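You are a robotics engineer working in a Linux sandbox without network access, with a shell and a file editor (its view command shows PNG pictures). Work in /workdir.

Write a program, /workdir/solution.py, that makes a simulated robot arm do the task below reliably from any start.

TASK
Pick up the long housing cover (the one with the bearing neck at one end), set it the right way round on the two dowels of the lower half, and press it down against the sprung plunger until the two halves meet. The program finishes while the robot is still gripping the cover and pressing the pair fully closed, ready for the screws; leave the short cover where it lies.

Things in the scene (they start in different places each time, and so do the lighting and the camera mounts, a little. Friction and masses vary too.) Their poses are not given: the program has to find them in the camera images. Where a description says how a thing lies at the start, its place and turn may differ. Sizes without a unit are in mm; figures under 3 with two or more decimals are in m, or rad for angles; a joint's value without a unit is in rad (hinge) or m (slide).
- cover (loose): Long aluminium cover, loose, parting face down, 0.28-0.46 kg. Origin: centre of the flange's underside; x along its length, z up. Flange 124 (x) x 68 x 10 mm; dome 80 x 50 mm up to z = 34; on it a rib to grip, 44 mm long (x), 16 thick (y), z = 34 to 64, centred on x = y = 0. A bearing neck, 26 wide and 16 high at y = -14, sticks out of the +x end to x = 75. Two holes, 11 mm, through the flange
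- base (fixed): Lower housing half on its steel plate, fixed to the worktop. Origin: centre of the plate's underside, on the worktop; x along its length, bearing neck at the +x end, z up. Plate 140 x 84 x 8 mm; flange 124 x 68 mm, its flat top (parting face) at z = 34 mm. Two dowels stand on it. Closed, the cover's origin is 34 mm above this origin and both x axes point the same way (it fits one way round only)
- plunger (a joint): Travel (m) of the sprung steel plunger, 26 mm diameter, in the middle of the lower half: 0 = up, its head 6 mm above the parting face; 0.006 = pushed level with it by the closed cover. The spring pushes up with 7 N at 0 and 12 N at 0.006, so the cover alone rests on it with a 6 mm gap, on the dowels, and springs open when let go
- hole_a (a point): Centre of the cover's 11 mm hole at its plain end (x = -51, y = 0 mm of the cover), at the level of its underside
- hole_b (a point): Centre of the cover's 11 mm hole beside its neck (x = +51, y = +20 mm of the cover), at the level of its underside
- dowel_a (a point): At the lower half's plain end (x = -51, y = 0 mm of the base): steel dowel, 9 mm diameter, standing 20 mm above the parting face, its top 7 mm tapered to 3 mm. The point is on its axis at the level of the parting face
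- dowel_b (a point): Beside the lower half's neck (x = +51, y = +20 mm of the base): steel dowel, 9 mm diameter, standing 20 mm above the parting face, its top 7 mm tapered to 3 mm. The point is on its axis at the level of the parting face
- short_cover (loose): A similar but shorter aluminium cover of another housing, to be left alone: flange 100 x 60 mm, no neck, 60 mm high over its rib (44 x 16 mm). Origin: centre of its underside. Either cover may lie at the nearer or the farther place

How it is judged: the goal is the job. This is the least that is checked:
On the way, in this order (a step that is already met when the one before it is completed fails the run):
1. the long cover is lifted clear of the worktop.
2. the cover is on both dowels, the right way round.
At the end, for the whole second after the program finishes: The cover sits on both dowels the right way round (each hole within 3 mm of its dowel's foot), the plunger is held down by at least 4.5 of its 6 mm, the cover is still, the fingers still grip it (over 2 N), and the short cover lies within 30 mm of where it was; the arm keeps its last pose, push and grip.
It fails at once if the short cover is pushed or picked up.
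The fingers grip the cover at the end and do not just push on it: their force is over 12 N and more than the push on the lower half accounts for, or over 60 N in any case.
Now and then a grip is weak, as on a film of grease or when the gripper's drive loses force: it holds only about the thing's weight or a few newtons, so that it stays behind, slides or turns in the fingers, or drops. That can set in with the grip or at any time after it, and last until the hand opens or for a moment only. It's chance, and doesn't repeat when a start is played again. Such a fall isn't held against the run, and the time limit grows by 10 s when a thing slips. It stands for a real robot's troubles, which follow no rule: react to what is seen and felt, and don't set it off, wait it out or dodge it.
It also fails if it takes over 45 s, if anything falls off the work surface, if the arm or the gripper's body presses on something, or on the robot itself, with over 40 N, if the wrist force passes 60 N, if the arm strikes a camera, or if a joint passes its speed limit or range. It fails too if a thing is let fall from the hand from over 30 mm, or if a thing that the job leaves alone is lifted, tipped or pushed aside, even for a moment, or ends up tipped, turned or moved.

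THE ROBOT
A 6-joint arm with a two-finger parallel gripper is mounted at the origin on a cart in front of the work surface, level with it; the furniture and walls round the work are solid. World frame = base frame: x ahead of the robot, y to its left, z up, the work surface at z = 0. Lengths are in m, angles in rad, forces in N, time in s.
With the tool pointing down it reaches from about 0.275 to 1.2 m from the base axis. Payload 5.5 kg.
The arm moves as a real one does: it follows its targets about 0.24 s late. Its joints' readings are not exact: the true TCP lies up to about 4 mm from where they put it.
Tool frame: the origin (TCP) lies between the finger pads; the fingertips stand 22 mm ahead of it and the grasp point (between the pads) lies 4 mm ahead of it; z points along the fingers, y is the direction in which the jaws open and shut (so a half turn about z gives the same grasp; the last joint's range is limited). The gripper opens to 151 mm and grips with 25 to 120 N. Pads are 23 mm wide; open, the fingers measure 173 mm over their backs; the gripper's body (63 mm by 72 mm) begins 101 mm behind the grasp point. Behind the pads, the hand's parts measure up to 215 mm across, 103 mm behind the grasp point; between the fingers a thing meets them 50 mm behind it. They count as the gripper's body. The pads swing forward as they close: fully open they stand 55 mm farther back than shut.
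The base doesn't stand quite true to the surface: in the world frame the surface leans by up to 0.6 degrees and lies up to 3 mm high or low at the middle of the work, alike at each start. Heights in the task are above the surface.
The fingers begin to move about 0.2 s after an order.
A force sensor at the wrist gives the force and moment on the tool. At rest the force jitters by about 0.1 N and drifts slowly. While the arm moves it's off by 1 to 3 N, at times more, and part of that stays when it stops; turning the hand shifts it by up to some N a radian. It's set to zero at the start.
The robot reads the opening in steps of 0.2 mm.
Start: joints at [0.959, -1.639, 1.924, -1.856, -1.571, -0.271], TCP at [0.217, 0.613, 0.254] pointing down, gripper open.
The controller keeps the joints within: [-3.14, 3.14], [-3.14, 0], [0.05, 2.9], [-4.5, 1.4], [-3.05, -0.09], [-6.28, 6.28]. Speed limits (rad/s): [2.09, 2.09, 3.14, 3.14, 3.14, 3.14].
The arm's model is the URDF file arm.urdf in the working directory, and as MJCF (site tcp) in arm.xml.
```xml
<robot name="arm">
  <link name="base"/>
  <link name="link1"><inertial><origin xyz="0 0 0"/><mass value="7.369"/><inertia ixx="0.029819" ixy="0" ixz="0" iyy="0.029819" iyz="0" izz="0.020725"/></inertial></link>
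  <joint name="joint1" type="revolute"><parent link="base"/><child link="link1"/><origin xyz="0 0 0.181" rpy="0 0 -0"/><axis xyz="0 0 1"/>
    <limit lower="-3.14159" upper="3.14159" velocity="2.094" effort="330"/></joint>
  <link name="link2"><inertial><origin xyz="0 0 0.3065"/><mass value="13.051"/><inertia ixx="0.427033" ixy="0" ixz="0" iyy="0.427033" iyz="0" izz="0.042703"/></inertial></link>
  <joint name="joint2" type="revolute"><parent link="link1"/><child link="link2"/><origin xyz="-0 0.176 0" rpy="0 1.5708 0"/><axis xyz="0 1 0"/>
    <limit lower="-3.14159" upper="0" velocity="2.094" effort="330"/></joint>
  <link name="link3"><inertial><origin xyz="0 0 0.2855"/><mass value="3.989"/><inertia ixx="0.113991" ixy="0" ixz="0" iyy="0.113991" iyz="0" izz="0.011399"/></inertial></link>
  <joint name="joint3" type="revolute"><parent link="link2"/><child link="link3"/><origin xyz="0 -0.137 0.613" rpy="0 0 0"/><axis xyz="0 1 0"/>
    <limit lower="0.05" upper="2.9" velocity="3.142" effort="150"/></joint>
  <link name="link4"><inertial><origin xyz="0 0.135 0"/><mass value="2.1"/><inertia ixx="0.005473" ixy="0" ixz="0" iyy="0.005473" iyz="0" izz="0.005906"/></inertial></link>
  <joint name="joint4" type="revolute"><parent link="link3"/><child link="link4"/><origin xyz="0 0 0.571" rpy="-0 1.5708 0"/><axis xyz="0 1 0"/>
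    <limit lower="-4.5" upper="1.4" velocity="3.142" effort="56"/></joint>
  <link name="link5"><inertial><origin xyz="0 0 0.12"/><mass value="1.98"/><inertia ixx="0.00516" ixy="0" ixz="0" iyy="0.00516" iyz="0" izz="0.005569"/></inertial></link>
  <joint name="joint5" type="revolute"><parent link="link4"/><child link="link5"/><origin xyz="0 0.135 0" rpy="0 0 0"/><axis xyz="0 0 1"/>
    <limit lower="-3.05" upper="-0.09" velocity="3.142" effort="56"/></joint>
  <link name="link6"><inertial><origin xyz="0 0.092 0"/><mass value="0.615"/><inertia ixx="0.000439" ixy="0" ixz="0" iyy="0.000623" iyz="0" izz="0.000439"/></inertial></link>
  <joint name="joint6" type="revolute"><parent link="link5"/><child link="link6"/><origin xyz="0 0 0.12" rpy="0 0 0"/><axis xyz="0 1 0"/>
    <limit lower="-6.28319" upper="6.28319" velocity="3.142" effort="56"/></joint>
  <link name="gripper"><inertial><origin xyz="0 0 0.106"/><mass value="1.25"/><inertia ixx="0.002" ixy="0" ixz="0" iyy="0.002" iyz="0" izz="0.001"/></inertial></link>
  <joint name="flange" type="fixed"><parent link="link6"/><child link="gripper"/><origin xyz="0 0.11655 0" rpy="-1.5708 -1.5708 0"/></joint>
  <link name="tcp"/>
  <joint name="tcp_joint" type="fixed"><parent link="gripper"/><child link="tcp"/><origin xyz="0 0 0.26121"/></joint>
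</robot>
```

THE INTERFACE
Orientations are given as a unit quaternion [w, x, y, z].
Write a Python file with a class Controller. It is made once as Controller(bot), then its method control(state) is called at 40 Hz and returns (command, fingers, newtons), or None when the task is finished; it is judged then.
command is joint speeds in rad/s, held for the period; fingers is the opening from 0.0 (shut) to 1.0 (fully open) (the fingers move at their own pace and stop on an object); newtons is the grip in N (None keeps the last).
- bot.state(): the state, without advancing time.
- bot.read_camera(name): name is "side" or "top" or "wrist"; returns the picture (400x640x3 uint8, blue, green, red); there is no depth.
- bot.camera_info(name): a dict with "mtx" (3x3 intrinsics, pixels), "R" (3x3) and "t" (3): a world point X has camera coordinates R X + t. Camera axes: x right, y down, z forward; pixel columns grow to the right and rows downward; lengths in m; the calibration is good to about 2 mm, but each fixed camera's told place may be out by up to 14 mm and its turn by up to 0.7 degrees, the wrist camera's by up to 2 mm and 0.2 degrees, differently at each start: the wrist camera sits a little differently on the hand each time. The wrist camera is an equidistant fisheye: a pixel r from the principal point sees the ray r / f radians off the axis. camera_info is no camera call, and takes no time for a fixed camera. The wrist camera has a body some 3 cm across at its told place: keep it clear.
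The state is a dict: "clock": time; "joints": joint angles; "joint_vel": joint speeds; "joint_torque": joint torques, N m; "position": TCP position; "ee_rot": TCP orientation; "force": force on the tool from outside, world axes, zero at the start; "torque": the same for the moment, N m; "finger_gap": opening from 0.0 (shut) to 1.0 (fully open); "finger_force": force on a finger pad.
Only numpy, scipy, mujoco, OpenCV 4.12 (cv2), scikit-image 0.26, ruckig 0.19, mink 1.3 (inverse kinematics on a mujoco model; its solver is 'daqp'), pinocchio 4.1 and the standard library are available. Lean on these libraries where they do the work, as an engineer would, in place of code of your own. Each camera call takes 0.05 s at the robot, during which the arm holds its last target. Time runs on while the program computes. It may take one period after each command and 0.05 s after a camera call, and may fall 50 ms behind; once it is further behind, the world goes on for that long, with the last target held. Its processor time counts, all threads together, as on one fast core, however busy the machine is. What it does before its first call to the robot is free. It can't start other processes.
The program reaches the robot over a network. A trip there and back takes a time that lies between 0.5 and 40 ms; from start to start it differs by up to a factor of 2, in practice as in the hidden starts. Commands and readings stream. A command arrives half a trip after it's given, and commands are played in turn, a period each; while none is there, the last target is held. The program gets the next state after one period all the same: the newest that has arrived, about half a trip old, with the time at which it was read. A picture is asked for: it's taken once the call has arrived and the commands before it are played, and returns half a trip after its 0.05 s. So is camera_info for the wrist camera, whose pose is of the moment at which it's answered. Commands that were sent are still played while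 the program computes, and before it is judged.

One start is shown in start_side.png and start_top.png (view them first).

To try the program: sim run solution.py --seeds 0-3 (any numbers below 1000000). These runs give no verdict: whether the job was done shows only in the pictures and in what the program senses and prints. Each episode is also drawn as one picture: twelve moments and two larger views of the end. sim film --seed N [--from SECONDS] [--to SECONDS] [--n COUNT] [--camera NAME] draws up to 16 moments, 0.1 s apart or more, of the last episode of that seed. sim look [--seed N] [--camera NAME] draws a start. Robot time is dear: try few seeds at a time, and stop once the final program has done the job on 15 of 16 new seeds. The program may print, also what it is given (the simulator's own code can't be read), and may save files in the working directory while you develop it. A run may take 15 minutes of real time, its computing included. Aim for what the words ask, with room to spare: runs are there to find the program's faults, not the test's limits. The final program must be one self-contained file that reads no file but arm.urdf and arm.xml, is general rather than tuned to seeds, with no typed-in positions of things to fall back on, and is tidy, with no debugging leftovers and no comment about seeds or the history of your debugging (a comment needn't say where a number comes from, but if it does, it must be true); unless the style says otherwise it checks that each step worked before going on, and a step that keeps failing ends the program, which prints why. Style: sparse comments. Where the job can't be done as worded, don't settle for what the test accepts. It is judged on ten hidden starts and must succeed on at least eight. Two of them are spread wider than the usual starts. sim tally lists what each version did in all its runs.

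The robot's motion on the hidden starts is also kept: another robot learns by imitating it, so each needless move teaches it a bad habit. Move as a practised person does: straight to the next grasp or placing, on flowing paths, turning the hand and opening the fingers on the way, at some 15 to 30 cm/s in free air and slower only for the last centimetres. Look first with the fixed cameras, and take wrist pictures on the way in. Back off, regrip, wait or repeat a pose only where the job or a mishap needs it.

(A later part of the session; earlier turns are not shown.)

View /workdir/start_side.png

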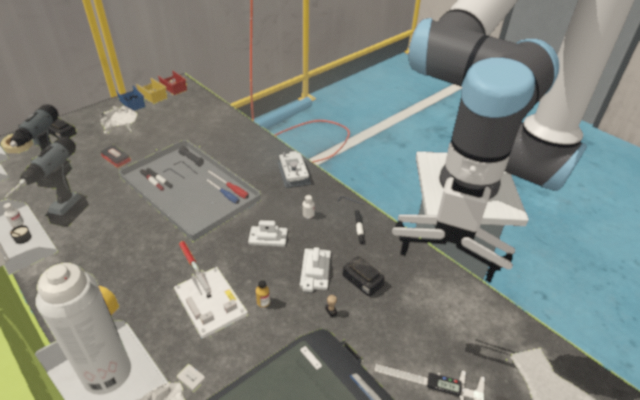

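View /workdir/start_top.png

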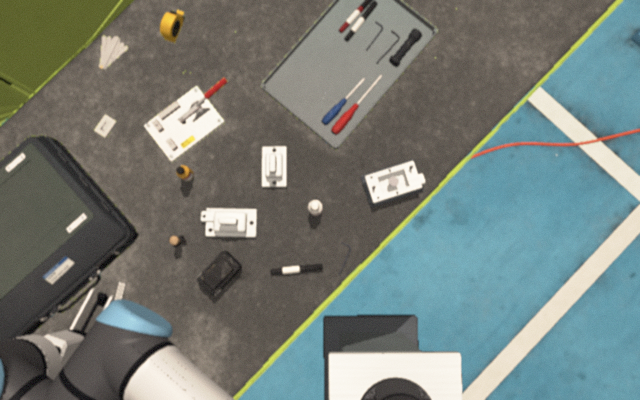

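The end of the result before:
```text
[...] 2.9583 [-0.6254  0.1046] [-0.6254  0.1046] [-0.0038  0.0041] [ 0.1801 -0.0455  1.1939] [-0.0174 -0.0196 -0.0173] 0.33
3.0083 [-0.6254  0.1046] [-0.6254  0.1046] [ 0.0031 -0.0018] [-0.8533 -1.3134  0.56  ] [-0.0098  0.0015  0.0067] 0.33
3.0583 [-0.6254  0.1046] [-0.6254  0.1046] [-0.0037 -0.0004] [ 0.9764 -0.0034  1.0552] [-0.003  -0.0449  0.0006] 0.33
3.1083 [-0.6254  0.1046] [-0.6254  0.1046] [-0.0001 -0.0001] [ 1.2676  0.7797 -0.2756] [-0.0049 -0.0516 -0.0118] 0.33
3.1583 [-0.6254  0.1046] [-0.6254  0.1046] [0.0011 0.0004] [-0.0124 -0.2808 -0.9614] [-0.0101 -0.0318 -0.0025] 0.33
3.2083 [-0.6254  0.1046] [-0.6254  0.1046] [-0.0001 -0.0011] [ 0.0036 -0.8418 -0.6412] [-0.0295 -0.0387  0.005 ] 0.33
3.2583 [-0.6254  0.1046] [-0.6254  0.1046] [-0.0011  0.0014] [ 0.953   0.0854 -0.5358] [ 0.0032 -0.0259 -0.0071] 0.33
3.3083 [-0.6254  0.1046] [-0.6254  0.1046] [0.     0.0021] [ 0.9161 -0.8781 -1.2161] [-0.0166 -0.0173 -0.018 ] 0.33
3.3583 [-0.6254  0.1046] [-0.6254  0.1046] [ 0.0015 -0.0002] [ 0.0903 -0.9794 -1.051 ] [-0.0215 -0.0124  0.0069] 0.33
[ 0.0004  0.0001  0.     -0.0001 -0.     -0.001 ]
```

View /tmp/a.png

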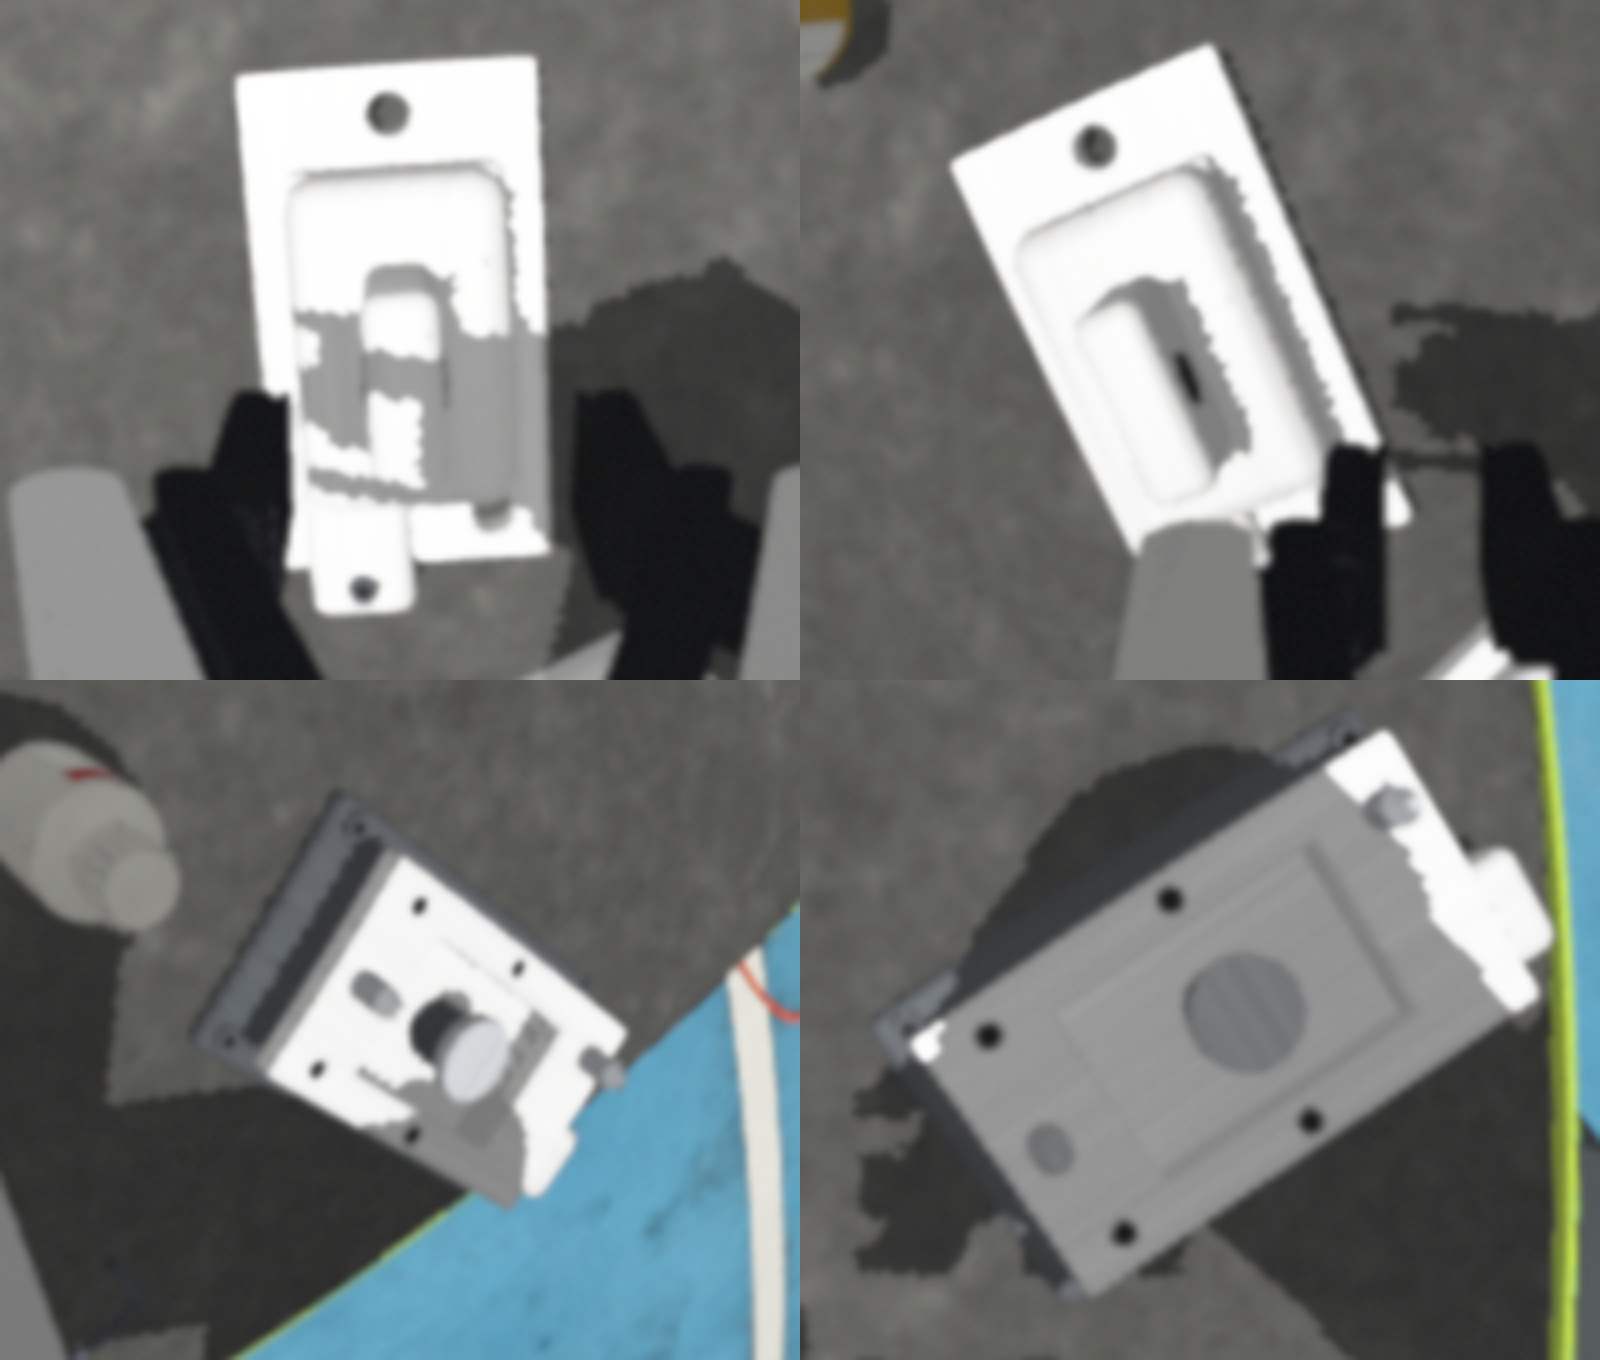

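```bash
cd /workdir; cat > dev/vis.py <<'E'
from dataclasses import dataclass

import cv2
import numpy as np
from scipy.spatial.transform import Rotation

cv2.setNumThreads(1)
MM = 1e-3


# ---------------------------------------------------------------- geometry

def pose(xyz=(0, 0, 0), rot=None):
    T = np.eye(4)
    T[:3, 3] = xyz
    if rot is not None:
        T[:3, :3] = rot
    return T


def turn(rotvec):
    return Rotation.from_rotvec(rotvec).as_matrix()


def level_pose(x, y, z, yaw):
    return pose((x, y, z), turn((0, 0, yaw)))


def apply(T, points):
    return points @ T[:3, :3].T + T[:3, 3]


def inv(T):
    return np.linalg.inv(T)


def yaw_of(T):
    return np.arctan2(T[1, 0], T[0, 0])


def offset(A, B):
    """Shift and rotation vector from pose A to pose B, in A's axes."""
    D = inv(A) @ B
    return np.r_[D[:3, 3], Rotation.from_matrix(D[:3, :3]).as_rotvec()]


def box(x, y, z):
    return np.sort(np.array([x, y, z], float).T, axis=0) * MM


def behind(boxes, frame, eye, points):
    """Which points the boxes, given in `frame`, hide from `eye`."""
    to_frame = inv(frame)
    eye = apply(to_frame, eye)
    rays = apply(to_frame, points) - eye
    t = (np.array(boxes)[:, :, None] - eye) / (rays + 1e-12)
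    enter, leave = t.min(1).max(-1), t.max(1).min(-1)
    return ((enter < leave) & (enter < 1) & (leave > 0)).any(0)


@dataclass
class Shape:
    """Points along a part's outline, at the top and the foot of its side wall."""
    top: np.ndarray
    foot: np.ndarray
    normal: np.ndarray
    neck: np.ndarray
    solids: list


def housing_shape(flange_z, neck_z, solids):
    flange = [((-62, -34), (62, -34)), ((62, 1), (62, 34)), ((62, 34), (-62, 34)), ((-62, 34), (-62, -34))]
    neck = [((63, -27), (74, -27)), ((75, -25), (75, -3)), ((74, -1), (63, -1))]
    rows = []
    for sides, (low, high) in ((flange, flange_z), (neck, neck_z)):
        for a, b in np.array(sides, float):
            length = np.linalg.norm(b - a)
            along = (b - a) / length
            for s in np.linspace(3, length - 3, round((length - 6) / 3) + 1):
                x, y = a + s * along
                rows.append((x, y, high, x, y, low, along[1], -along[0], 0, sides is neck))
    rows = np.array(rows)
    return Shape(rows[:, :3] * MM, rows[:, 3:6] * MM, rows[:, 6:9], rows[:, 9] > 0, solids)


COVER = housing_shape((0, 10), (0, 15), [box((-42, 42), (-27, 27), (11, 35)), box((-24, 24), (-10, 10), (34, 65))])
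BASE = housing_shape((24, 34), (18, 33), [box((-57, -45), (-6, 6), (35, 55)), box((45, 57), (14, 26), (35, 55))])
COVER_BULK = COVER.solids + [box((-65, 65), (-37, 37), (0, 10)), box((40, 78), (-30, 2), (0, 16))]
HOLES = np.array([[-51, 0], [51, 20]]) * MM


def hand_boxes(gap):
    """Rough hull of the gripper in the tool frame, for a finger gap in m."""
    half = gap / MM / 2
    back = 55 * (gap / 0.151) ** 2
    boxes = [box((-34, 34), (-48, 48), (-200, -75))]
    for side in (-1, 1):
        boxes.append(box((-14, 14), (side * (half - 2), side * (half + 17)), (-20 - back, 24 - back)))
        boxes.append(box((-17, 17), (side * (half - 2), side * (half + 30)), (-110, -12 - back)))
        boxes.append(box((-30, 30), (side * (half / 2 + 12), side * (half + 40)), (-110, -28 - back)))
    return boxes


# ------------------------------------------------------------------ vision

@dataclass
class Fit:
    pose: np.ndarray
    sigma: np.ndarray
    seen: int
    share: float


class View:
    """A picture, the pose it was taken from and the things known to block it."""

    def __init__(self, picture, mtx, camera, fisheye=False, blockers=()):
        # The darkest channel: aluminium stays bright, coloured things don't.
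        self.grey = cv2.min(cv2.min(picture[..., 0], picture[..., 1]), picture[..., 2]).astype(np.float32)
        self.focal, self.centre = mtx[0, 0], mtx[:2, 2]
        self.eye, self.from_world = camera[:3, 3], inv(camera)
        self.fisheye, self.blockers = fisheye, list(blockers)

    def project(self, points):
        p = apply(self.from_world, points)
        if not self.fisheye:
            return self.centre + self.focal * p[..., :2] / p[..., 2:]
        r = np.hypot(p[..., :1], p[..., 1:2]) + 1e-12
        return self.centre + self.focal * np.arctan2(r, p[..., 2:]) * p[..., :2] / r

    def sample(self, pixels):
        return cv2.remap(self.grey, pixels.astype(np.float32), None, cv2.INTER_LINEAR, borderMode=cv2.BORDER_REPLICATE)

    def visible(self, shape, T):
        points = apply(T, shape.top)
        pixels = self.project(points)
        seen = ((pixels > 6) & (pixels < np.array(self.grey.shape[::-1]) - 7)).all(1)
        for boxes, frame in self.blockers + [(shape.solids, T)]:
            seen &= ~behind(boxes, frame, self.eye, points)
        return seen

    def wall_shows(self, shape, T):
        return ((apply(inv(T), self.eye) - shape.top) * shape.normal).sum(1) > 0

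    def search(self, shape, T, reach, turns=(0.0,), step=3 * MM):
        """Slide and turn the outline about T to where it is brightest inside against outside."""
        grid = np.arange(-round(reach / step), round(reach / step) + 1) * step
        shifts = np.stack(np.meshgrid(grid, grid, [0.0]), -1).reshape(-1, 1, 3)
        best = (0.0, T)
        for angle in turns:
            P = T @ level_pose(0, 0, 0, angle)
            use = np.flatnonzero(self.visible(shape, P))[::2]
            if len(use) < 12:
                continue
            rim = np.where(self.wall_shows(shape, P)[:, None], shape.foot, shape.top)[use]
            margin = step * shape.normal[use]
            inner = self.sample(self.project(apply(P, shape.top[use] - margin) + shifts))
            outer = self.sample(self.project(apply(P, rim + margin) + shifts))
            score = np.clip(np.log((inner + 5) / (outer + 5)) / 0.6, -0.5, 1).mean(1)
            if score.max() > best[0]:
                best = (score.max(), pose(shifts[score.argmax(), 0]) @ P)
        return best

    def fit(self, shape, start, prior, spread):
        """Fit the outline to the edges near `start`; `spread` is the sigma of `prior` in the part's axes."""
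        T, spread = start, np.asarray(spread, float)
        for window in (6.0, 4.0, 2.5, 2.0, 2.0):
            use = self.visible(shape, T)
            if use.sum() < 8:
                return Fit(prior, spread, 0, 0.0)
            top, foot, normal = shape.top[use], shape.foot[use], shape.normal[use]
            pixel = self.project(apply(T, top))
            along = self.project(apply(T, top + MM * np.cross([0, 0, 1], normal))) - pixel
            out = along[:, ::-1] * [-1, 1] / np.linalg.norm(along, axis=1, keepdims=True)
            wall = ((self.project(apply(T, foot)) - pixel) * out).sum(1).clip(0)
            edge, found = self.find_edges(pixel, out, wall, window)

            on_foot = (wall > 0) & (edge > wall / 2)
            points = np.where(on_foot[:, None], foot, top)
            error = edge - on_foot * wall
            here = self.project(apply(T, points))
            shift = np.stack([((self.project(apply(T, points + 1e-5 * e)) - here) * out).sum(1) / 1e-5
                              for e in np.eye(3)], 1)
            jacobian = np.hstack([shift, np.cross(points, shift)])
            noise = 0.5 + np.minimum(wall, 1.5) + 1.0 * shape.neck[use]
            weight = found / noise ** 2 / (1 + (error / (window / 4)) ** 2)
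            hessian = jacobian.T @ (weight[:, None] * jacobian) + np.diag(spread ** -2)
            step = np.linalg.solve(hessian, jacobian.T @ (weight * error) - offset(prior, T) / spread ** 2)
            T = T @ pose(step[:3], turn(step[3:]))
        good = found & (abs(error) < 1.0 + 0.5 * (wall > 0))
        return Fit(T, np.sqrt(np.diag(np.linalg.inv(hessian))), int(good.sum()), good.mean())

    def find_edges(self, pixel, out, wall, window):
        """Distance in pixels, outwards, to the clearest bright-to-dark step near each point."""
        s = np.arange(-window - 1.5, window + wall.max() + 2, 0.5)
        profile = self.sample(pixel[:, None] + s[:, None] * out[:, None])
        drop, s = profile[:, :-4] - profile[:, 4:], s[2:-2]
        contrast = drop / (profile[:, :-4] + 10)
        peak = (drop[:, 1:-1] >= drop[:, :-2]) & (drop[:, 1:-1] > drop[:, 2:])
        beyond = np.maximum(-s[1:-1], s[1:-1] - wall[:, None]).clip(0) / window
        score = np.where(peak & (beyond <= 1), contrast[:, 1:-1] * (1 - 0.5 * beyond), 0)
        rows, k = np.arange(len(pixel)), score.argmax(1) + 1
        a, b, c = drop[rows, k - 1], drop[rows, k], drop[rows, k + 1]
        return s[k] + (0.25 * (a - c) / np.minimum(a - 2 * b + c, -1e-6)).clip(-0.25, 0.25), score.max(1) > 0.15


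def spread(xy, z, tilt, yaw):
    return np.array([xy * MM, xy * MM, z * MM, *np.radians([tilt, tilt, yaw])])


def rectangles(view, count=7, cell=4 * MM):
    """Poses on the worktop, best first, where a bright flange-sized rectangle lies."""
    corners = np.array([[0, 0], [0, 1], [1, 0], [1, 1]]) * view.grey.shape[::-1]
    rays = np.c_[(corners - view.centre) / view.focal, np.ones(4)] @ view.from_world[:3, :3]
    ground = view.eye - rays * view.eye[2] / rays[:, 2:]
    xs, ys = (np.arange(ground[:, i].min(), ground[:, i].max(), cell) for i in (0, 1))
    cells = np.stack(np.meshgrid(xs, ys, [20 * MM]), -1)[:, :, 0]
    flat = np.log(view.sample(view.project(cells)) + 5)
    flat = flat.clip(0, np.median(flat) + 0.7)
    u, v = np.meshgrid(*[np.arange(-22, 23) * cell] * 2)
    angles = np.radians(np.arange(0, 180, 7.5))
    scores = []
    for a in angles:
        depth = np.maximum(abs(u * np.cos(a) + v * np.sin(a)) - 62 * MM, abs(v * np.cos(a) - u * np.sin(a)) - 34 * MM)
        inside, outside = (depth < 0) & (depth > -12 * MM), (depth > 0) & (depth < 12 * MM)
        scores.append(cv2.filter2D(flat, -1, np.float32(inside / inside.sum() - outside / outside.sum())))
    scores = np.array(scores)
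    best = scores.max(0)
    best[np.linalg.norm(cells[..., :2], axis=-1) < 0.275] = 0
    found = []
    for _ in range(count):
        i, j = np.unravel_index(best.argmax(), best.shape)
        found.append(level_pose(xs[j], ys[i], 0, angles[scores[:, i, j].argmax()]))
        best[np.linalg.norm(cells - cells[i, j], axis=-1) < 55 * MM] = 0
    return found


def fit_flat(view, shape, guess):
    start = max((view.search(shape, guess @ level_pose(0, 0, 0, end), 9 * MM, np.radians([-4, 0, 4]))
                 for end in (0, np.pi)), key=lambda found: found[0])[1]
    return view.fit(shape, start, start, spread(10, 0.01, 0.01, 10))
E
cat > dev/t_top.py <<'E'
import sys,pickle,time;sys.path.insert(0,'dev')
from vis import *
np.set_printoptions(precision=2,suppress=True,linewidth=200)
c=pickle.load(open('dev/p_0.pkl','rb'))['top'][1];cam=inv(pose(c['t'],c['R']))
tiles=[]
for s in range(40):
    im=cv2.imread(f'dev/looks/top_{s}.png');v=View(im,c['mtx'],cam);t=time.process_time()
    r=rectangles(v);t1=time.process_time()-t
    f=[fit_flat(v,COVER,g) for g in r];t2=time.process_time()-t
    o=np.argsort([-x.share for x in f])
    print(s,round(t1,2),round(t2,2),o[:4],np.array([f[i].share for i in o[:4]]))
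    for i in sorted(o[:2],key=lambda i:-f[i].pose[1,3]):
        u,w=np.meshgrid(np.arange(-80,85),np.arange(50,-50,-1));P=np.stack([u,w,0*u+10],-1)*MM
        tiles.append(cv2.remap(im,v.project(apply(f[i].pose,P)).astype(np.float32),None,cv2.INTER_CUBIC))
cv2.imwrite('/tmp/a.png',np.vstack([np.hstack(tiles[i:i+10]) for i in range(0,80,10)]))
E
OMP_NUM_THREADS=1 python dev/t_top.py
```

View /tmp/a.png

```text
0 0.17 0.2 [1 3 2 0] [1.   0.6  0.56 0.47]
1 0.19 0.25 [1 2 4 6] [1.   0.9  0.6  0.58]
2 0.15 0.18 [1 0 4 2] [1.   0.99 0.56 0.51]
3 0.15 0.19 [0 2 6 4] [1.   0.94 0.47 0.46]
4 0.15 0.19 [1 2 6 0] [1.   0.89 0.48 0.46]
5 0.15 0.19 [1 2 0 3] [1.   1.   0.52 0.52]
6 0.15 0.19 [3 4 1 2] [1.   1.   0.73 0.47]
7 0.15 0.19 [1 2 0 6] [1.   0.91 0.61 0.55]
8 0.15 0.19 [1 2 5 0] [1.   0.96 0.67 0.55]
9 0.15 0.19 [0 2 4 6] [1.   0.99 0.54 0.38]
10 0.15 0.18 [0 1 6 4] [1.   0.98 0.57 0.49]
11 0.15 0.19 [2 1 6 0] [1.   0.92 0.47 0.45]
12 0.15 0.19 [1 2 3 4] [1.   0.91 0.7  0.48]
13 0.15 0.18 [0 2 5 3] [0.99 0.64 0.5  0.44]
14 0.16 0.19 [2 1 6 0] [0.94 0.94 0.53 0.48]
15 0.15 0.19 [0 2 5 3] [1.   0.9  0.55 0.48]
16 0.15 0.18 [2 1 4 0] [1.   0.93 0.7  0.48]
17 0.15 0.18 [0 1 4 6] [1.   0.74 0.56 0.54]
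18 0.15 0.18 [0 2 4 3] [1.   0.92 0.44 0.4 ]
19 0.15 0.18 [0 1 4 3] [1.   0.92 0.44 0.42]
20 0.15 0.18 [2 0 3 5] [0.99 0.98 0.78 0.58]
21 0.15 0.19 [1 0 2 5] [1.   0.98 0.54 0.53]
22 0.15 0.19 [1 2 0 5] [1.   0.99 0.52 0.52]
23 0.15 0.18 [0 1 4 3] [1.   0.98 0.68 0.44]
24 0.15 0.19 [4 1 0 5] [1.   0.99 0.59 0.48]
25 0.15 0.18 [1 0 5 2] [1.   0.98 0.49 0.44]
26 0.18 0.21 [0 2 5 4] [1.   0.99 0.54 0.44]
27 0.17 0.2 [0 2 6 4] [1.   1.   0.52 0.44]
28 0.15 0.19 [2 0 3 1] [1.   0.9  0.48 0.46]
29 0.16 0.2 [1 2 0 3] [1.   0.98 0.49 0.44]
30 0.16 0.19 [0 1 5 6] [1.  1.  0.6 0.4]
31 0.16 0.19 [0 1 3 5] [1.   1.   0.63 0.45]
32 0.15 0.2 [1 3 0 5] [1.   0.95 0.64 0.54]
33 0.16 0.19 [2 1 0 6] [1.   0.91 0.58 0.49]
34 0.16 0.19 [0 1 4 2] [1.   0.91 0.44 0.44]
35 0.15 0.2 [0 1 5 2] [1.   0.98 0.49 0.45]
36 0.17 0.21 [1 3 5 0] [1.   0.99 0.44 0.44]
37 0.17 0.21 [1 2 0 6] [1.  1.  0.6 0.5]
38 0.16 0.2 [2 3 5 4] [1.   0.94 0.49 0.48]
39 0.16 0.21 [0 2 5 3] [1.   0.92 0.53 0.44]
```

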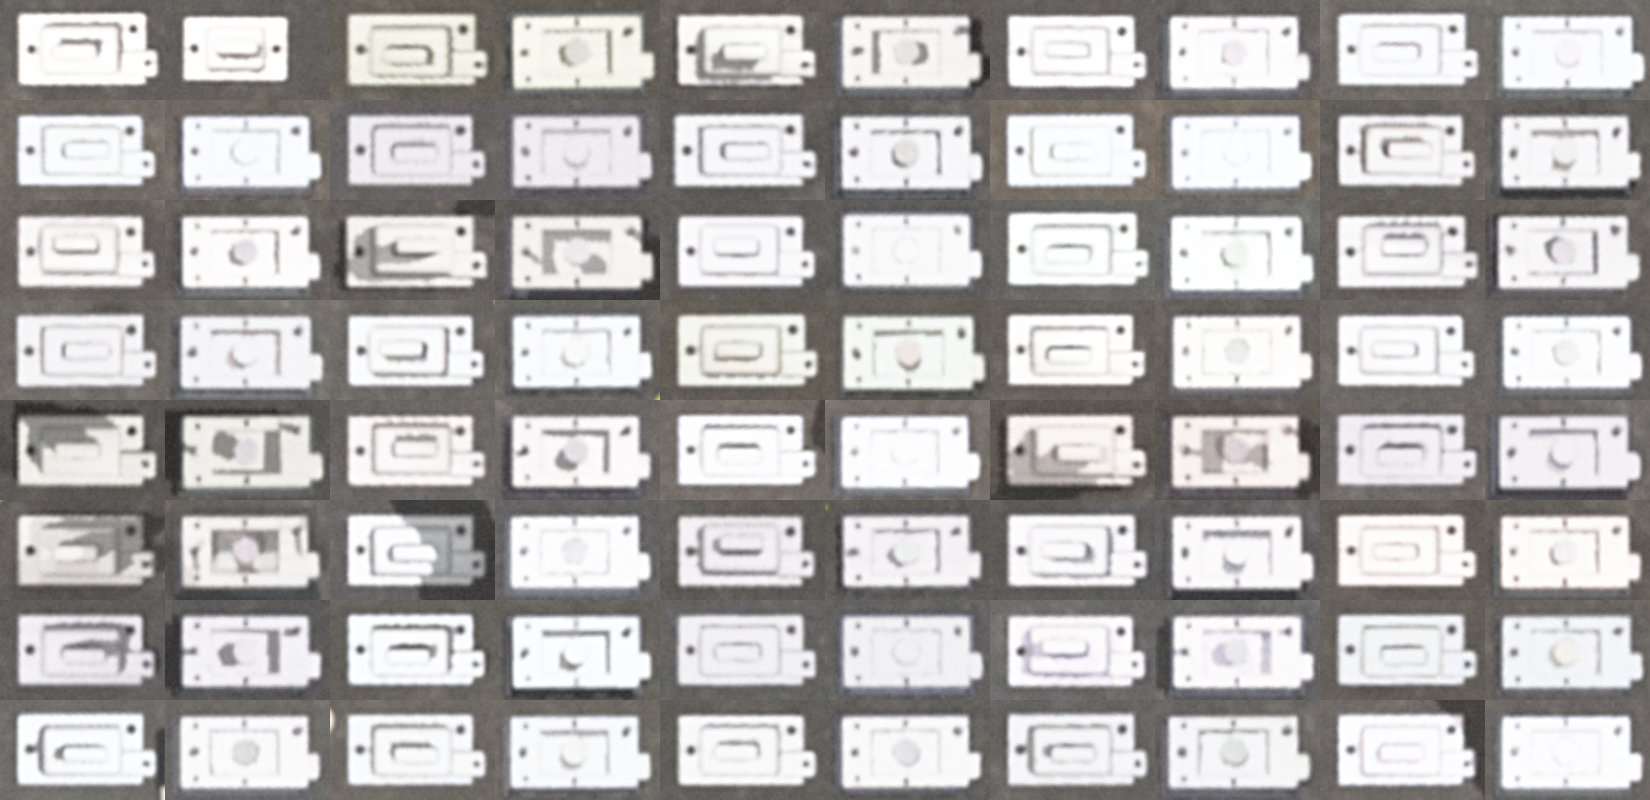

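```bash
cd /workdir; python - <<'E'
s=open('dev/vis.py').read()
s=s[:s.index('def fit_flat')]
s=s.replace("    solids: list\n","    solids: list\n    marks: np.ndarray\n").replace("def housing_shape(flange_z, neck_z, solids):","def housing_shape(flange_z, neck_z, solids, marks):").replace("rows[:, 9] > 0, solids)","rows[:, 9] > 0, solids, np.array(marks) * MM)")
a=s.index("COVER = ");b=s.index("COVER_BULK")
s=s[:a]+'''# The marks are small dark holes: an oil hole on the cover's neck, screw holes in the lower half.
COVER = housing_shape((0, 10), (0, 15), [box((-42, 42), (-27, 27), (11, 35)), box((-24, 24), (-10, 10), (34, 65))],
                      [(67, -14, 16)])
BASE = housing_shape((24, 34), (18, 33), [box((-57, -45), (-6, 6), (35, 55)), box((45, 57), (14, 26), (35, 55))],
                     [(-48, -22, 34), (-48, 22, 34), (0, -28, 34), (0, 28, 34)])
'''+s[b:]
s=s.replace("HOLES = np.array([[-51, 0], [51, 20]]) * MM\n","")
s=s.replace('''    def search(self''','''    def marks_contrast(self, shape, T):
        angles = np.arange(8) * np.pi / 4
        ring = np.c_[np.cos(angles), np.sin(angles), 0 * angles] * MM
        around, spot = (self.sample(self.project(apply(T, shape.marks[:, None] + r * ring))) for r in (5.5, 1.5))
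        return np.median(np.log((np.median(around, 1) + 5) / (spot.min(1) + 5)))

    def search(self''')
s+='''def fit_flat(view, shape, guess):
    fits = []
    for end in (0, np.pi):
        start = view.search(shape, guess @ level_pose(0, 0, 0, end), 9 * MM, np.radians([-8, -4, 0, 4, 8]))[1]
        fits.append(view.fit(shape, start, start, spread(10, 0.01, 0.01, 10)))
    return max(fits, key=lambda fit: fit.share)
'''
open('dev/vis.py','w').write(s)
E
cat > dev/t_top.py <<'E'
import sys,pickle,time;sys.path.insert(0,'dev')
from vis import *
np.set_printoptions(precision=2,suppress=True,linewidth=200)
c=pickle.load(open('dev/p_0.pkl','rb'))['top'][1];cam=inv(pose(c['t'],c['R']))
for s in range(40):
    im=cv2.imread(f'dev/looks/top_{s}.png');v=View(im,c['mtx'],cam);t=time.process_time()
    r=rectangles(v)
    f=[[fit_flat(v,sh,g) for sh in (COVER,BASE)] for g in r];t2=time.process_time()-t
    o=np.argsort([-max(x[0].share,x[1].share) for x in f])
    print(s,round(t2,2),*[np.array([f[i][0].share,f[i][1].share,v.marks_contrast(COVER,f[i][0].pose),v.marks_contrast(BASE,f[i][1].pose)]) for i in sorted(o[:2],key=lambda i:-f[i][0].pose[1,3])+[o[2]]])
    if s==0:print([(g[:2,3],yaw_of(g)) for g in r])
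E
OMP_NUM_THREADS=1 python dev/t_top.py
```

```text
0 0.48 [1.   1.   0.47 0.  ] [0.56 0.97 0.02 0.16] [0.6  0.45 0.05 0.  ]
[(array([0.07, 0.56]), np.float64(2.356194490192345)), (array([0.54, 0.37]), np.float64(0.5235987755982988)), (array([0.53, 0.06]), np.float64(1.3089969389957472)), (array([0.45, 0.26]), np.float64(2.6179938779914944)), (array([0.76, 0.48]), np.float64(0.6544984694978736)), (array([0.14, 0.79]), np.float64(3.0106929596902186)), (array([0.22, 0.82]), np.float64(2.0943951023931953))]
1 0.46 [1.   1.   0.65 0.01] [0.9  1.   0.   0.28] [ 0.6   0.47  0.08 -0.02]
2 0.42 [1.   1.   0.46 0.03] [ 0.99  1.   -0.01  0.21] [0.56 0.42 0.   0.05]
3 0.46 [ 1.    1.    0.41 -0.01] [ 0.94  1.   -0.01  0.2 ] [0.49 0.47 0.04 0.  ]
4 0.46 [1.   1.   0.46 0.  ] [0.89 1.   0.   0.19] [0.5  0.52 0.35 0.13]
5 0.46 [ 1.    1.    0.29 -0.02] [1.   1.   0.   0.15] [ 0.52  0.57  0.   -0.  ]
6 0.45 [1.   0.99 0.41 0.  ] [1.   1.   0.   0.22] [0.71 0.71 0.01 0.01]
7 0.46 [ 1.    1.    0.52 -0.  ] [ 0.91  1.   -0.    0.25] [0.62 0.56 0.32 0.  ]
8 0.44 [1.   1.   0.35 0.  ] [0.96 1.   0.   0.15] [0.67 0.   0.08 0.01]
9 0.46 [0.99 1.   0.33 0.  ] [ 1.    1.   -0.    0.21] [0.67 0.69 0.02 0.02]
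10 0.47 [1.   0.99 0.42 0.  ] [ 0.98  1.   -0.01  0.18] [0.57 0.54 0.11 0.06]
11 0.46 [1.   1.   0.5  0.02] [0.92 1.   0.   0.25] [ 0.48  0.46  0.29 -0.  ]
12 0.45 [ 1.    1.    0.44 -0.  ] [0.91 1.   0.   0.19] [0.71 0.71 0.01 0.03]
13 0.47 [0.99 1.   0.37 0.  ] [0.64 1.   0.   0.1 ] [0.5  0.46 0.03 0.  ]
14 0.47 [0.94 1.   0.5  0.  ] [ 0.94  1.   -0.    0.21] [0.53 0.32 0.04 0.02]
15 0.47 [ 1.    1.    0.44 -0.02] [ 0.9   1.   -0.    0.18] [0.55 0.4  0.07 0.1 ]
16 0.46 [1.   0.95 0.37 0.  ] [0.93 1.   0.   0.19] [0.7  0.75 0.01 0.04]
17 0.44 [1.   1.   0.59 0.  ] [0.74 0.92 0.01 0.19] [ 0.57  0.47 -0.02  0.03]
18 0.46 [ 1.    0.95  0.34 -0.02] [0.92 1.   0.01 0.18] [0.4  0.44 0.28 0.01]
19 0.45 [ 1.    0.98  0.38 -0.02] [ 0.92  1.   -0.    0.15] [0.48 0.5  0.   0.04]
20 0.47 [ 0.99  0.99  0.45 -0.01] [0.98 1.   0.   0.29] [ 0.78  0.57 -0.08  0.01]
21 0.46 [1.   0.99 0.37 0.  ] [ 0.98  1.   -0.01  0.24] [0.55 0.53 0.09 0.02]
22 0.48 [1.   1.   0.37 0.  ] [ 0.99  1.   -0.    0.14] [ 0.55  0.54  0.43 -0.01]
23 0.47 [ 1.    1.    0.46 -0.02] [0.98 0.99 0.01 0.21] [0.68 0.68 0.01 0.01]
24 0.44 [1.  1.  0.5 0. ] [ 0.99  1.   -0.    0.2 ] [0.59 0.59 0.01 0.  ]
25 0.47 [1.   0.97 0.45 0.01] [0.98 0.99 0.01 0.18] [0.49 0.47 0.02 0.01]
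26 0.47 [ 1.    0.99  0.41 -0.01] [ 0.99  1.   -0.01  0.16] [ 0.54  0.42 -0.02  0.03]
27 0.44 [1.  0.9 0.4 0. ] [ 1.    1.   -0.    0.24] [0.52 0.32 0.03 0.02]
28 0.43 [1.  1.  0.5 0. ] [0.9  1.   0.   0.21] [0.49 0.47 0.02 0.  ]
29 0.44 [ 1.    1.    0.55 -0.02] [ 0.98  1.   -0.01  0.26] [ 0.52  0.51  0.65 -0.01]
30 0.47 [1.   0.95 0.46 0.  ] [ 1.    1.   -0.01  0.29] [0.62 0.71 0.03 0.06]
31 0.47 [ 1.    0.95  0.45 -0.  ] [ 1.    1.   -0.    0.13] [ 0.63  0.68 -0.01 -0.  ]
32 0.48 [ 1.    1.    0.44 -0.02] [0.95 1.   0.01 0.25] [ 0.64  0.63 -0.01 -0.01]
33 0.44 [ 1.    1.    0.29 -0.01] [ 0.91  1.   -0.    0.22] [ 0.6   0.58  0.2  -0.  ]
34 0.45 [ 1.    1.    0.56 -0.  ] [ 0.91  1.   -0.    0.23] [ 0.49  0.47  0.02 -0.01]
35 0.46 [ 1.    1.    0.38 -0.  ] [0.98 1.   0.   0.2 ] [0.5  0.53 0.02 0.  ]
36 0.44 [1.   1.   0.38 0.  ] [0.99 1.   0.   0.25] [ 0.49  0.46  0.02 -0.01]
37 0.47 [ 1.    1.    0.46 -0.01] [ 1.   1.  -0.   0.2] [ 0.6   0.59  0.11 -0.01]
38 0.47 [1.   1.   0.55 0.  ] [ 0.94  1.   -0.    0.22] [0.49 0.41 0.01 0.04]
39 0.47 [ 1.    0.95  0.38 -0.01] [0.92 1.   0.   0.16] [0.53 0.41 0.01 0.04]
```

```bash
cd /workdir; cat > dev/t_w.py <<'E'
import sys,pickle,time;sys.path.insert(0,'dev')
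from vis import *
np.set_printoptions(precision=2,suppress=True,linewidth=200)
d=pickle.load(open('dev/p_0.pkl','rb'));c=d['top'][1];v=View(d['top'][0],c['mtx'],inv(pose(c['t'],c['R'])))
r=rectangles(v);P={'c':fit_flat(v,COVER,r[1]).pose,'b':fit_flat(v,BASE,r[2]).pose}
print({k:(T[:3,3]*1e3,np.degrees(yaw_of(T))) for k,T in P.items()})
l,p=pickle.load(open('dev/probe2.pkl','rb'))
tp=lambda st:pose(st['position'],Rotation.from_quat(st['ee_rot'],scalar_first=True).as_matrix())
he=inv(tp(p[0]['c']))@inv(pose(p[0]['ci']['t'],p[0]['ci']['R']))
ims=[]
for i,x in enumerate(p):
  for key in ('ab' if i in(1,4) else 'a'):
    H=tp(x[key]);v=View(x['im'],x['ci']['mtx'],H@he,True,[(hand_boxes(x['a']['finger_gap']*.151),H)])
    im=x['im'].copy()
    uu,vv=np.meshgrid(np.arange(0,640,4),np.arange(0,400,4));uv=(np.c_[uu.ravel(),vv.ravel()]-v.centre)/v.focal;th=np.linalg.norm(uv,axis=1,keepdims=True)
    pts=apply(H@he,np.c_[uv/th*np.sin(th),np.cos(th)]*.5);m=behind(*v.blockers[0],v.eye,pts);im[vv.ravel()[m],uu.ravel()[m]]=(0,0,255)
    for k,sh in(('c',COVER),('b',BASE)):
        t=time.process_time();sc,T=v.search(sh,P[k],36*MM);t1=time.process_time();f=v.fit(sh,T,T,spread(20,8,.01,3));t2=time.process_time()
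        print(i,key,k,'%.2f'%sc,f.seen,'%.2f'%f.share,f.pose[:3,3]*1e3,'%.2f'%np.degrees(yaw_of(f.pose)),f.sigma*1e3,'%.3f %.3f'%(t1-t,t2-t1))
        for q in v.project(apply(f.pose,sh.top[v.visible(sh,f.pose)])):im[int(q[1]+.5),int(q[0]+.5)]=(0,255,0)
  ims.append(im)
ims=[ims[i] for i in (0,1,3,4,5,6)]
cv2.imwrite('/tmp/a.png',np.vstack([np.hstack(ims[i:i+2]) for i in (0,2,4)]))
E
OMP_NUM_THREADS=1 python dev/t_w.py
```

View /tmp/a.png

```text
{'c': (array([540.72, 374.15,   0.  ]), np.float64(-148.93236235931673)), 'b': (array([526.21,  54.62,   0.  ]), np.float64(-107.26237124697865))}
0 a c 1.00 57 1.00 [527.83 380.6    4.12] -147.98 [ 1.8   5.43  5.63  0.17  0.17 10.12] 0.004 0.005
0 a b 0.00 0 0.00 [526.21  54.62   0.  ] -107.26 [20.   20.    8.    0.17  0.17 52.36] 0.000 0.000
1 a c 1.00 83 1.00 [530.06 377.06   5.18] -147.43 [0.13 0.6  0.89 0.17 0.17 4.15] 0.006 0.005
1 a b 0.98 87 1.00 [520.05  66.23   6.92] -106.03 [4.24 2.34 3.26 0.17 0.17 5.33] 0.006 0.006
1 b c 1.00 83 1.00 [539.57 364.82   2.59] -148.76 [0.13 0.6  0.88 0.17 0.17 4.14] 0.006 0.005
1 b b 0.99 86 1.00 [521.89  56.     5.47] -107.34 [3.87 2.15 2.99 0.17 0.17 5.29] 0.005 0.005
2 a c 0.99 89 1.00 [532.29 373.85   7.45] -147.71 [0.28 0.08 0.76 0.17 0.17 2.33] 0.007 0.006
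2 a b 0.99 49 1.00 [521.7   54.38   1.01] -106.04 [5.86 0.71 4.6  0.17 0.17 3.39] 0.004 0.005
3 a c 1.00 75 1.00 [532.28 373.37   5.47] -147.75 [0.29 0.09 0.6  0.17 0.17 2.72] 0.006 0.005
3 a b 0.98 58 1.00 [522.09  56.69   2.43] -106.04 [5.5  0.67 3.58 0.17 0.17 3.07] 0.004 0.005
4 a c 0.99 59 1.00 [530.77 373.85   0.77] -147.65 [0.11 0.54 1.86 0.17 0.17 4.92] 0.005 0.005
4 a b 0.95 105 0.88 [521.76  59.15   4.26] -105.79 [0.83 0.07 0.56 0.17 0.17 2.15] 0.007 0.006
4 b c 1.00 59 1.00 [533.9  365.27   0.73] -150.99 [0.11 0.54 1.86 0.17 0.17 4.9 ] 0.004 0.005
4 b b 0.92 105 0.88 [506.47  51.64   4.29] -109.15 [0.83 0.07 0.56 0.17 0.17 2.15] 0.007 0.006
5 a c 1.00 18 1.00 [531.98 376.63  -0.08] -147.86 [ 4.19  6.07  7.46  0.17  0.17 21.92] 0.003 0.005
5 a b 0.95 111 0.93 [520.97  57.56   3.05] -106.13 [0.09 0.14 0.43 0.17 0.17 1.87] 0.007 0.006
6 a c 0.00 0 0.00 [540.72 374.15   0.  ] -148.93 [20.   20.    8.    0.17  0.17 52.36] 0.001 0.000
6 a b 0.98 59 0.94 [522.22  56.13   6.37] -106.00 [0.39 0.16 0.63 0.17 0.17 4.37] 0.004 0.005
```

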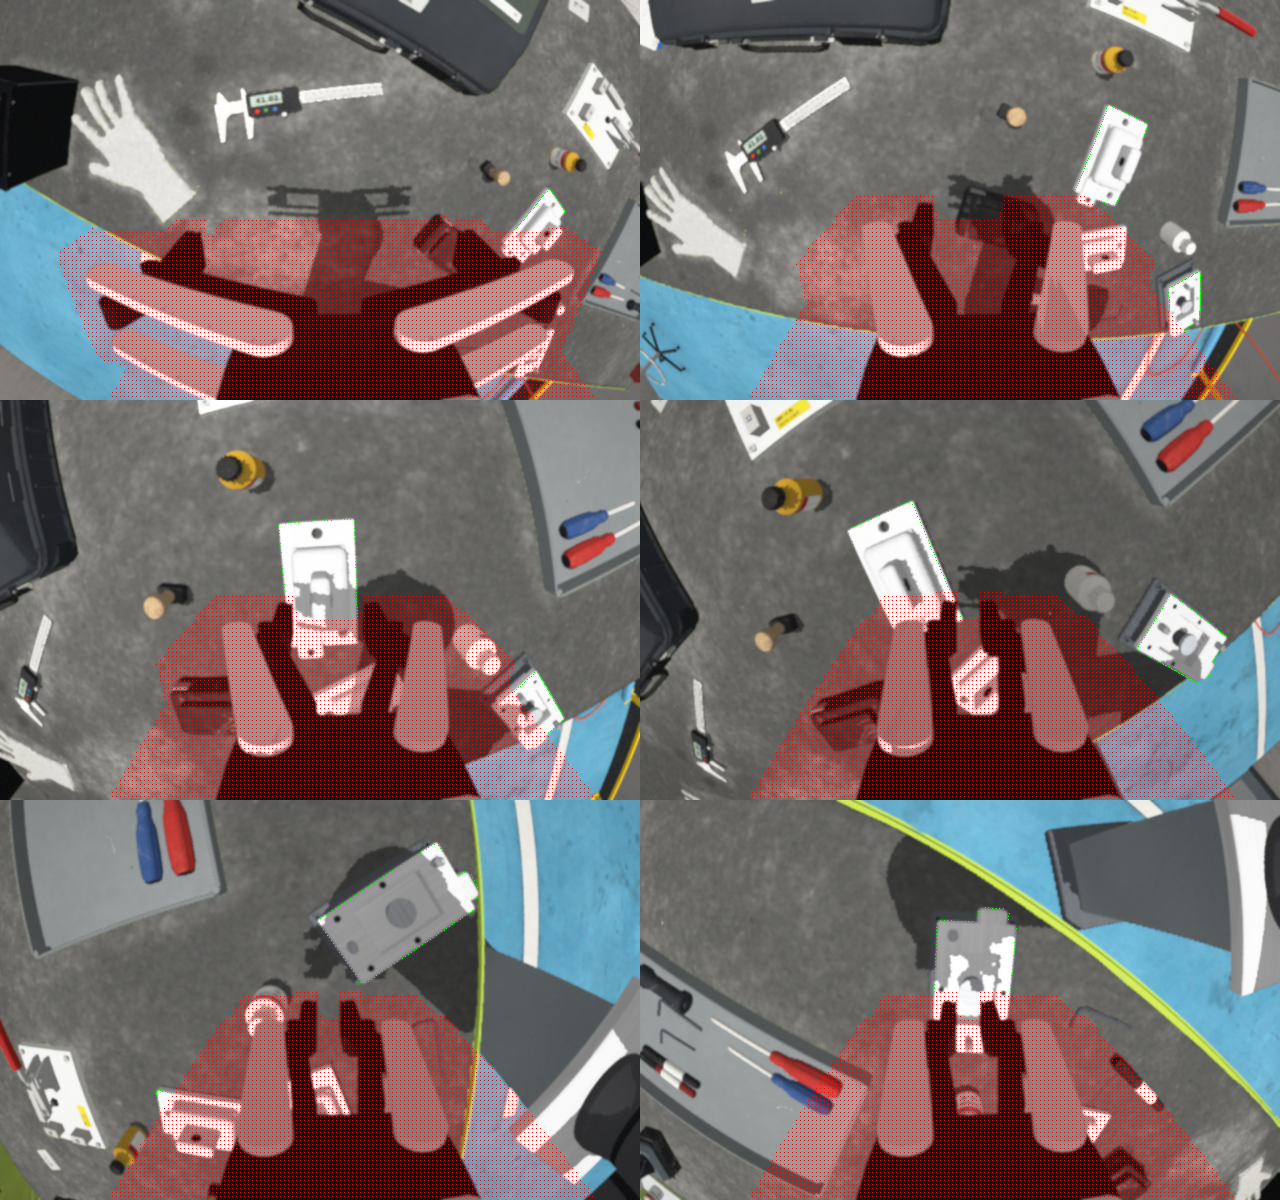

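```bash
cd /workdir; python - <<'E'
s=open('dev/vis.py').read()
a=s.index("    boxes = [box((-34");b=s.index("    return boxes")
s=s[:a]+'''    boxes = [box((-33, 33), (-38, 38), (-200, -96))]
    for side in (-1, 1):
        boxes.append(box((-14, 14), (side * (half - 2), side * (half + 14)), (-20 - back, 23 - back)))
        boxes.append(box((-13, 13), (side * (half - 2), side * (half + 26)), (-60 - back, -12 - back)))
        boxes.append(box((-13, 13), (side * 6, side * (half + 26)), (-110, -45 - back)))
        boxes.append(box((-22, 22), (side * 12, side * (half + 34)), (-110, -34 - back)))
'''+s[b:]
s=s.replace("error = edge - on_foot * wall","error = edge - on_foot * wall - BLOOM").replace("MM = 1e-3\n","MM = 1e-3\nBLOOM = 0.0\n")
open('dev/vis.py','w').write(s)
E
cat > dev/t_b.py <<'E'
import sys,pickle,time;sys.path.insert(0,'dev')
import vis
from vis import *
np.set_printoptions(precision=2,suppress=True,linewidth=200)
P={'c':level_pose(.532,.373,0.003,np.radians(-147.7)),'b':level_pose(.521,.057,0.003,np.radians(-106))}
l,p=pickle.load(open('dev/probe2.pkl','rb'))
tp=lambda st:pose(st['position'],Rotation.from_quat(st['ee_rot'],scalar_first=True).as_matrix())
he=inv(tp(p[0]['c']))@inv(pose(p[0]['ci']['t'],p[0]['ci']['R']))
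for gam in (1,2.2):
 for bl in (0,.2,.4,.6):
  vis.BLOOM=bl;o=[]
  for i,k in((1,'c'),(2,'c'),(3,'c'),(4,'c'),(4,'b'),(5,'b'),(6,'b')):
    x=p[i];H=tp(x['a']);v=View(x['im'],x['ci']['mtx'],H@he,True,[(hand_boxes(x['a']['finger_gap']*.151),H)]);v.grey=255*(v.grey/255)**gam
    f=v.fit(COVER if k=='c' else BASE,P[k],P[k],spread(20,8,.01,3));o.append(f.pose[2,3]*1e3)
  print(gam,bl,np.array(o))
print(p[3]['im'][150,272:288,1],p[5]['im'][95:110,330,1],p[6]['im'][140,288:302,1])
E
python dev/t_b.py; python dev/t_w.py >/dev/null
```

View /tmp/a.png

```text
1 0 [5.08 6.95 5.48 4.94 4.26 3.04 6.89]
1 0.2 [3.29 4.56 4.11 3.6  2.34 2.11 5.49]
1 0.4 [1.33 2.05 2.16 3.09 0.4  1.17 3.88]
1 0.6 [-0.37  0.26  0.68 -3.86 -1.67  0.33  2.5 ]
2.2 0 [2.69 4.33 3.52 4.01 0.81 2.07 4.66]
2.2 0.2 [ 0.91  1.54  1.93  2.42 -1.16  1.09  3.11]
2.2 0.4 [-1.07 -0.63  0.06  0.65 -3.14  0.02  1.66]
2.2 0.6 [-2.97 -2.51 -1.31 -6.21 -5.18 -0.98  0.2 ]
[105 105 105 107 106 106 106 112 149 218 249 254 254 254 254 254] [96 96 93 86 79 74 70 66 64 67 67 65 62 63 69] [ 58  58  58  61  61  63  64  77 110 145 159 163 164 164]
```

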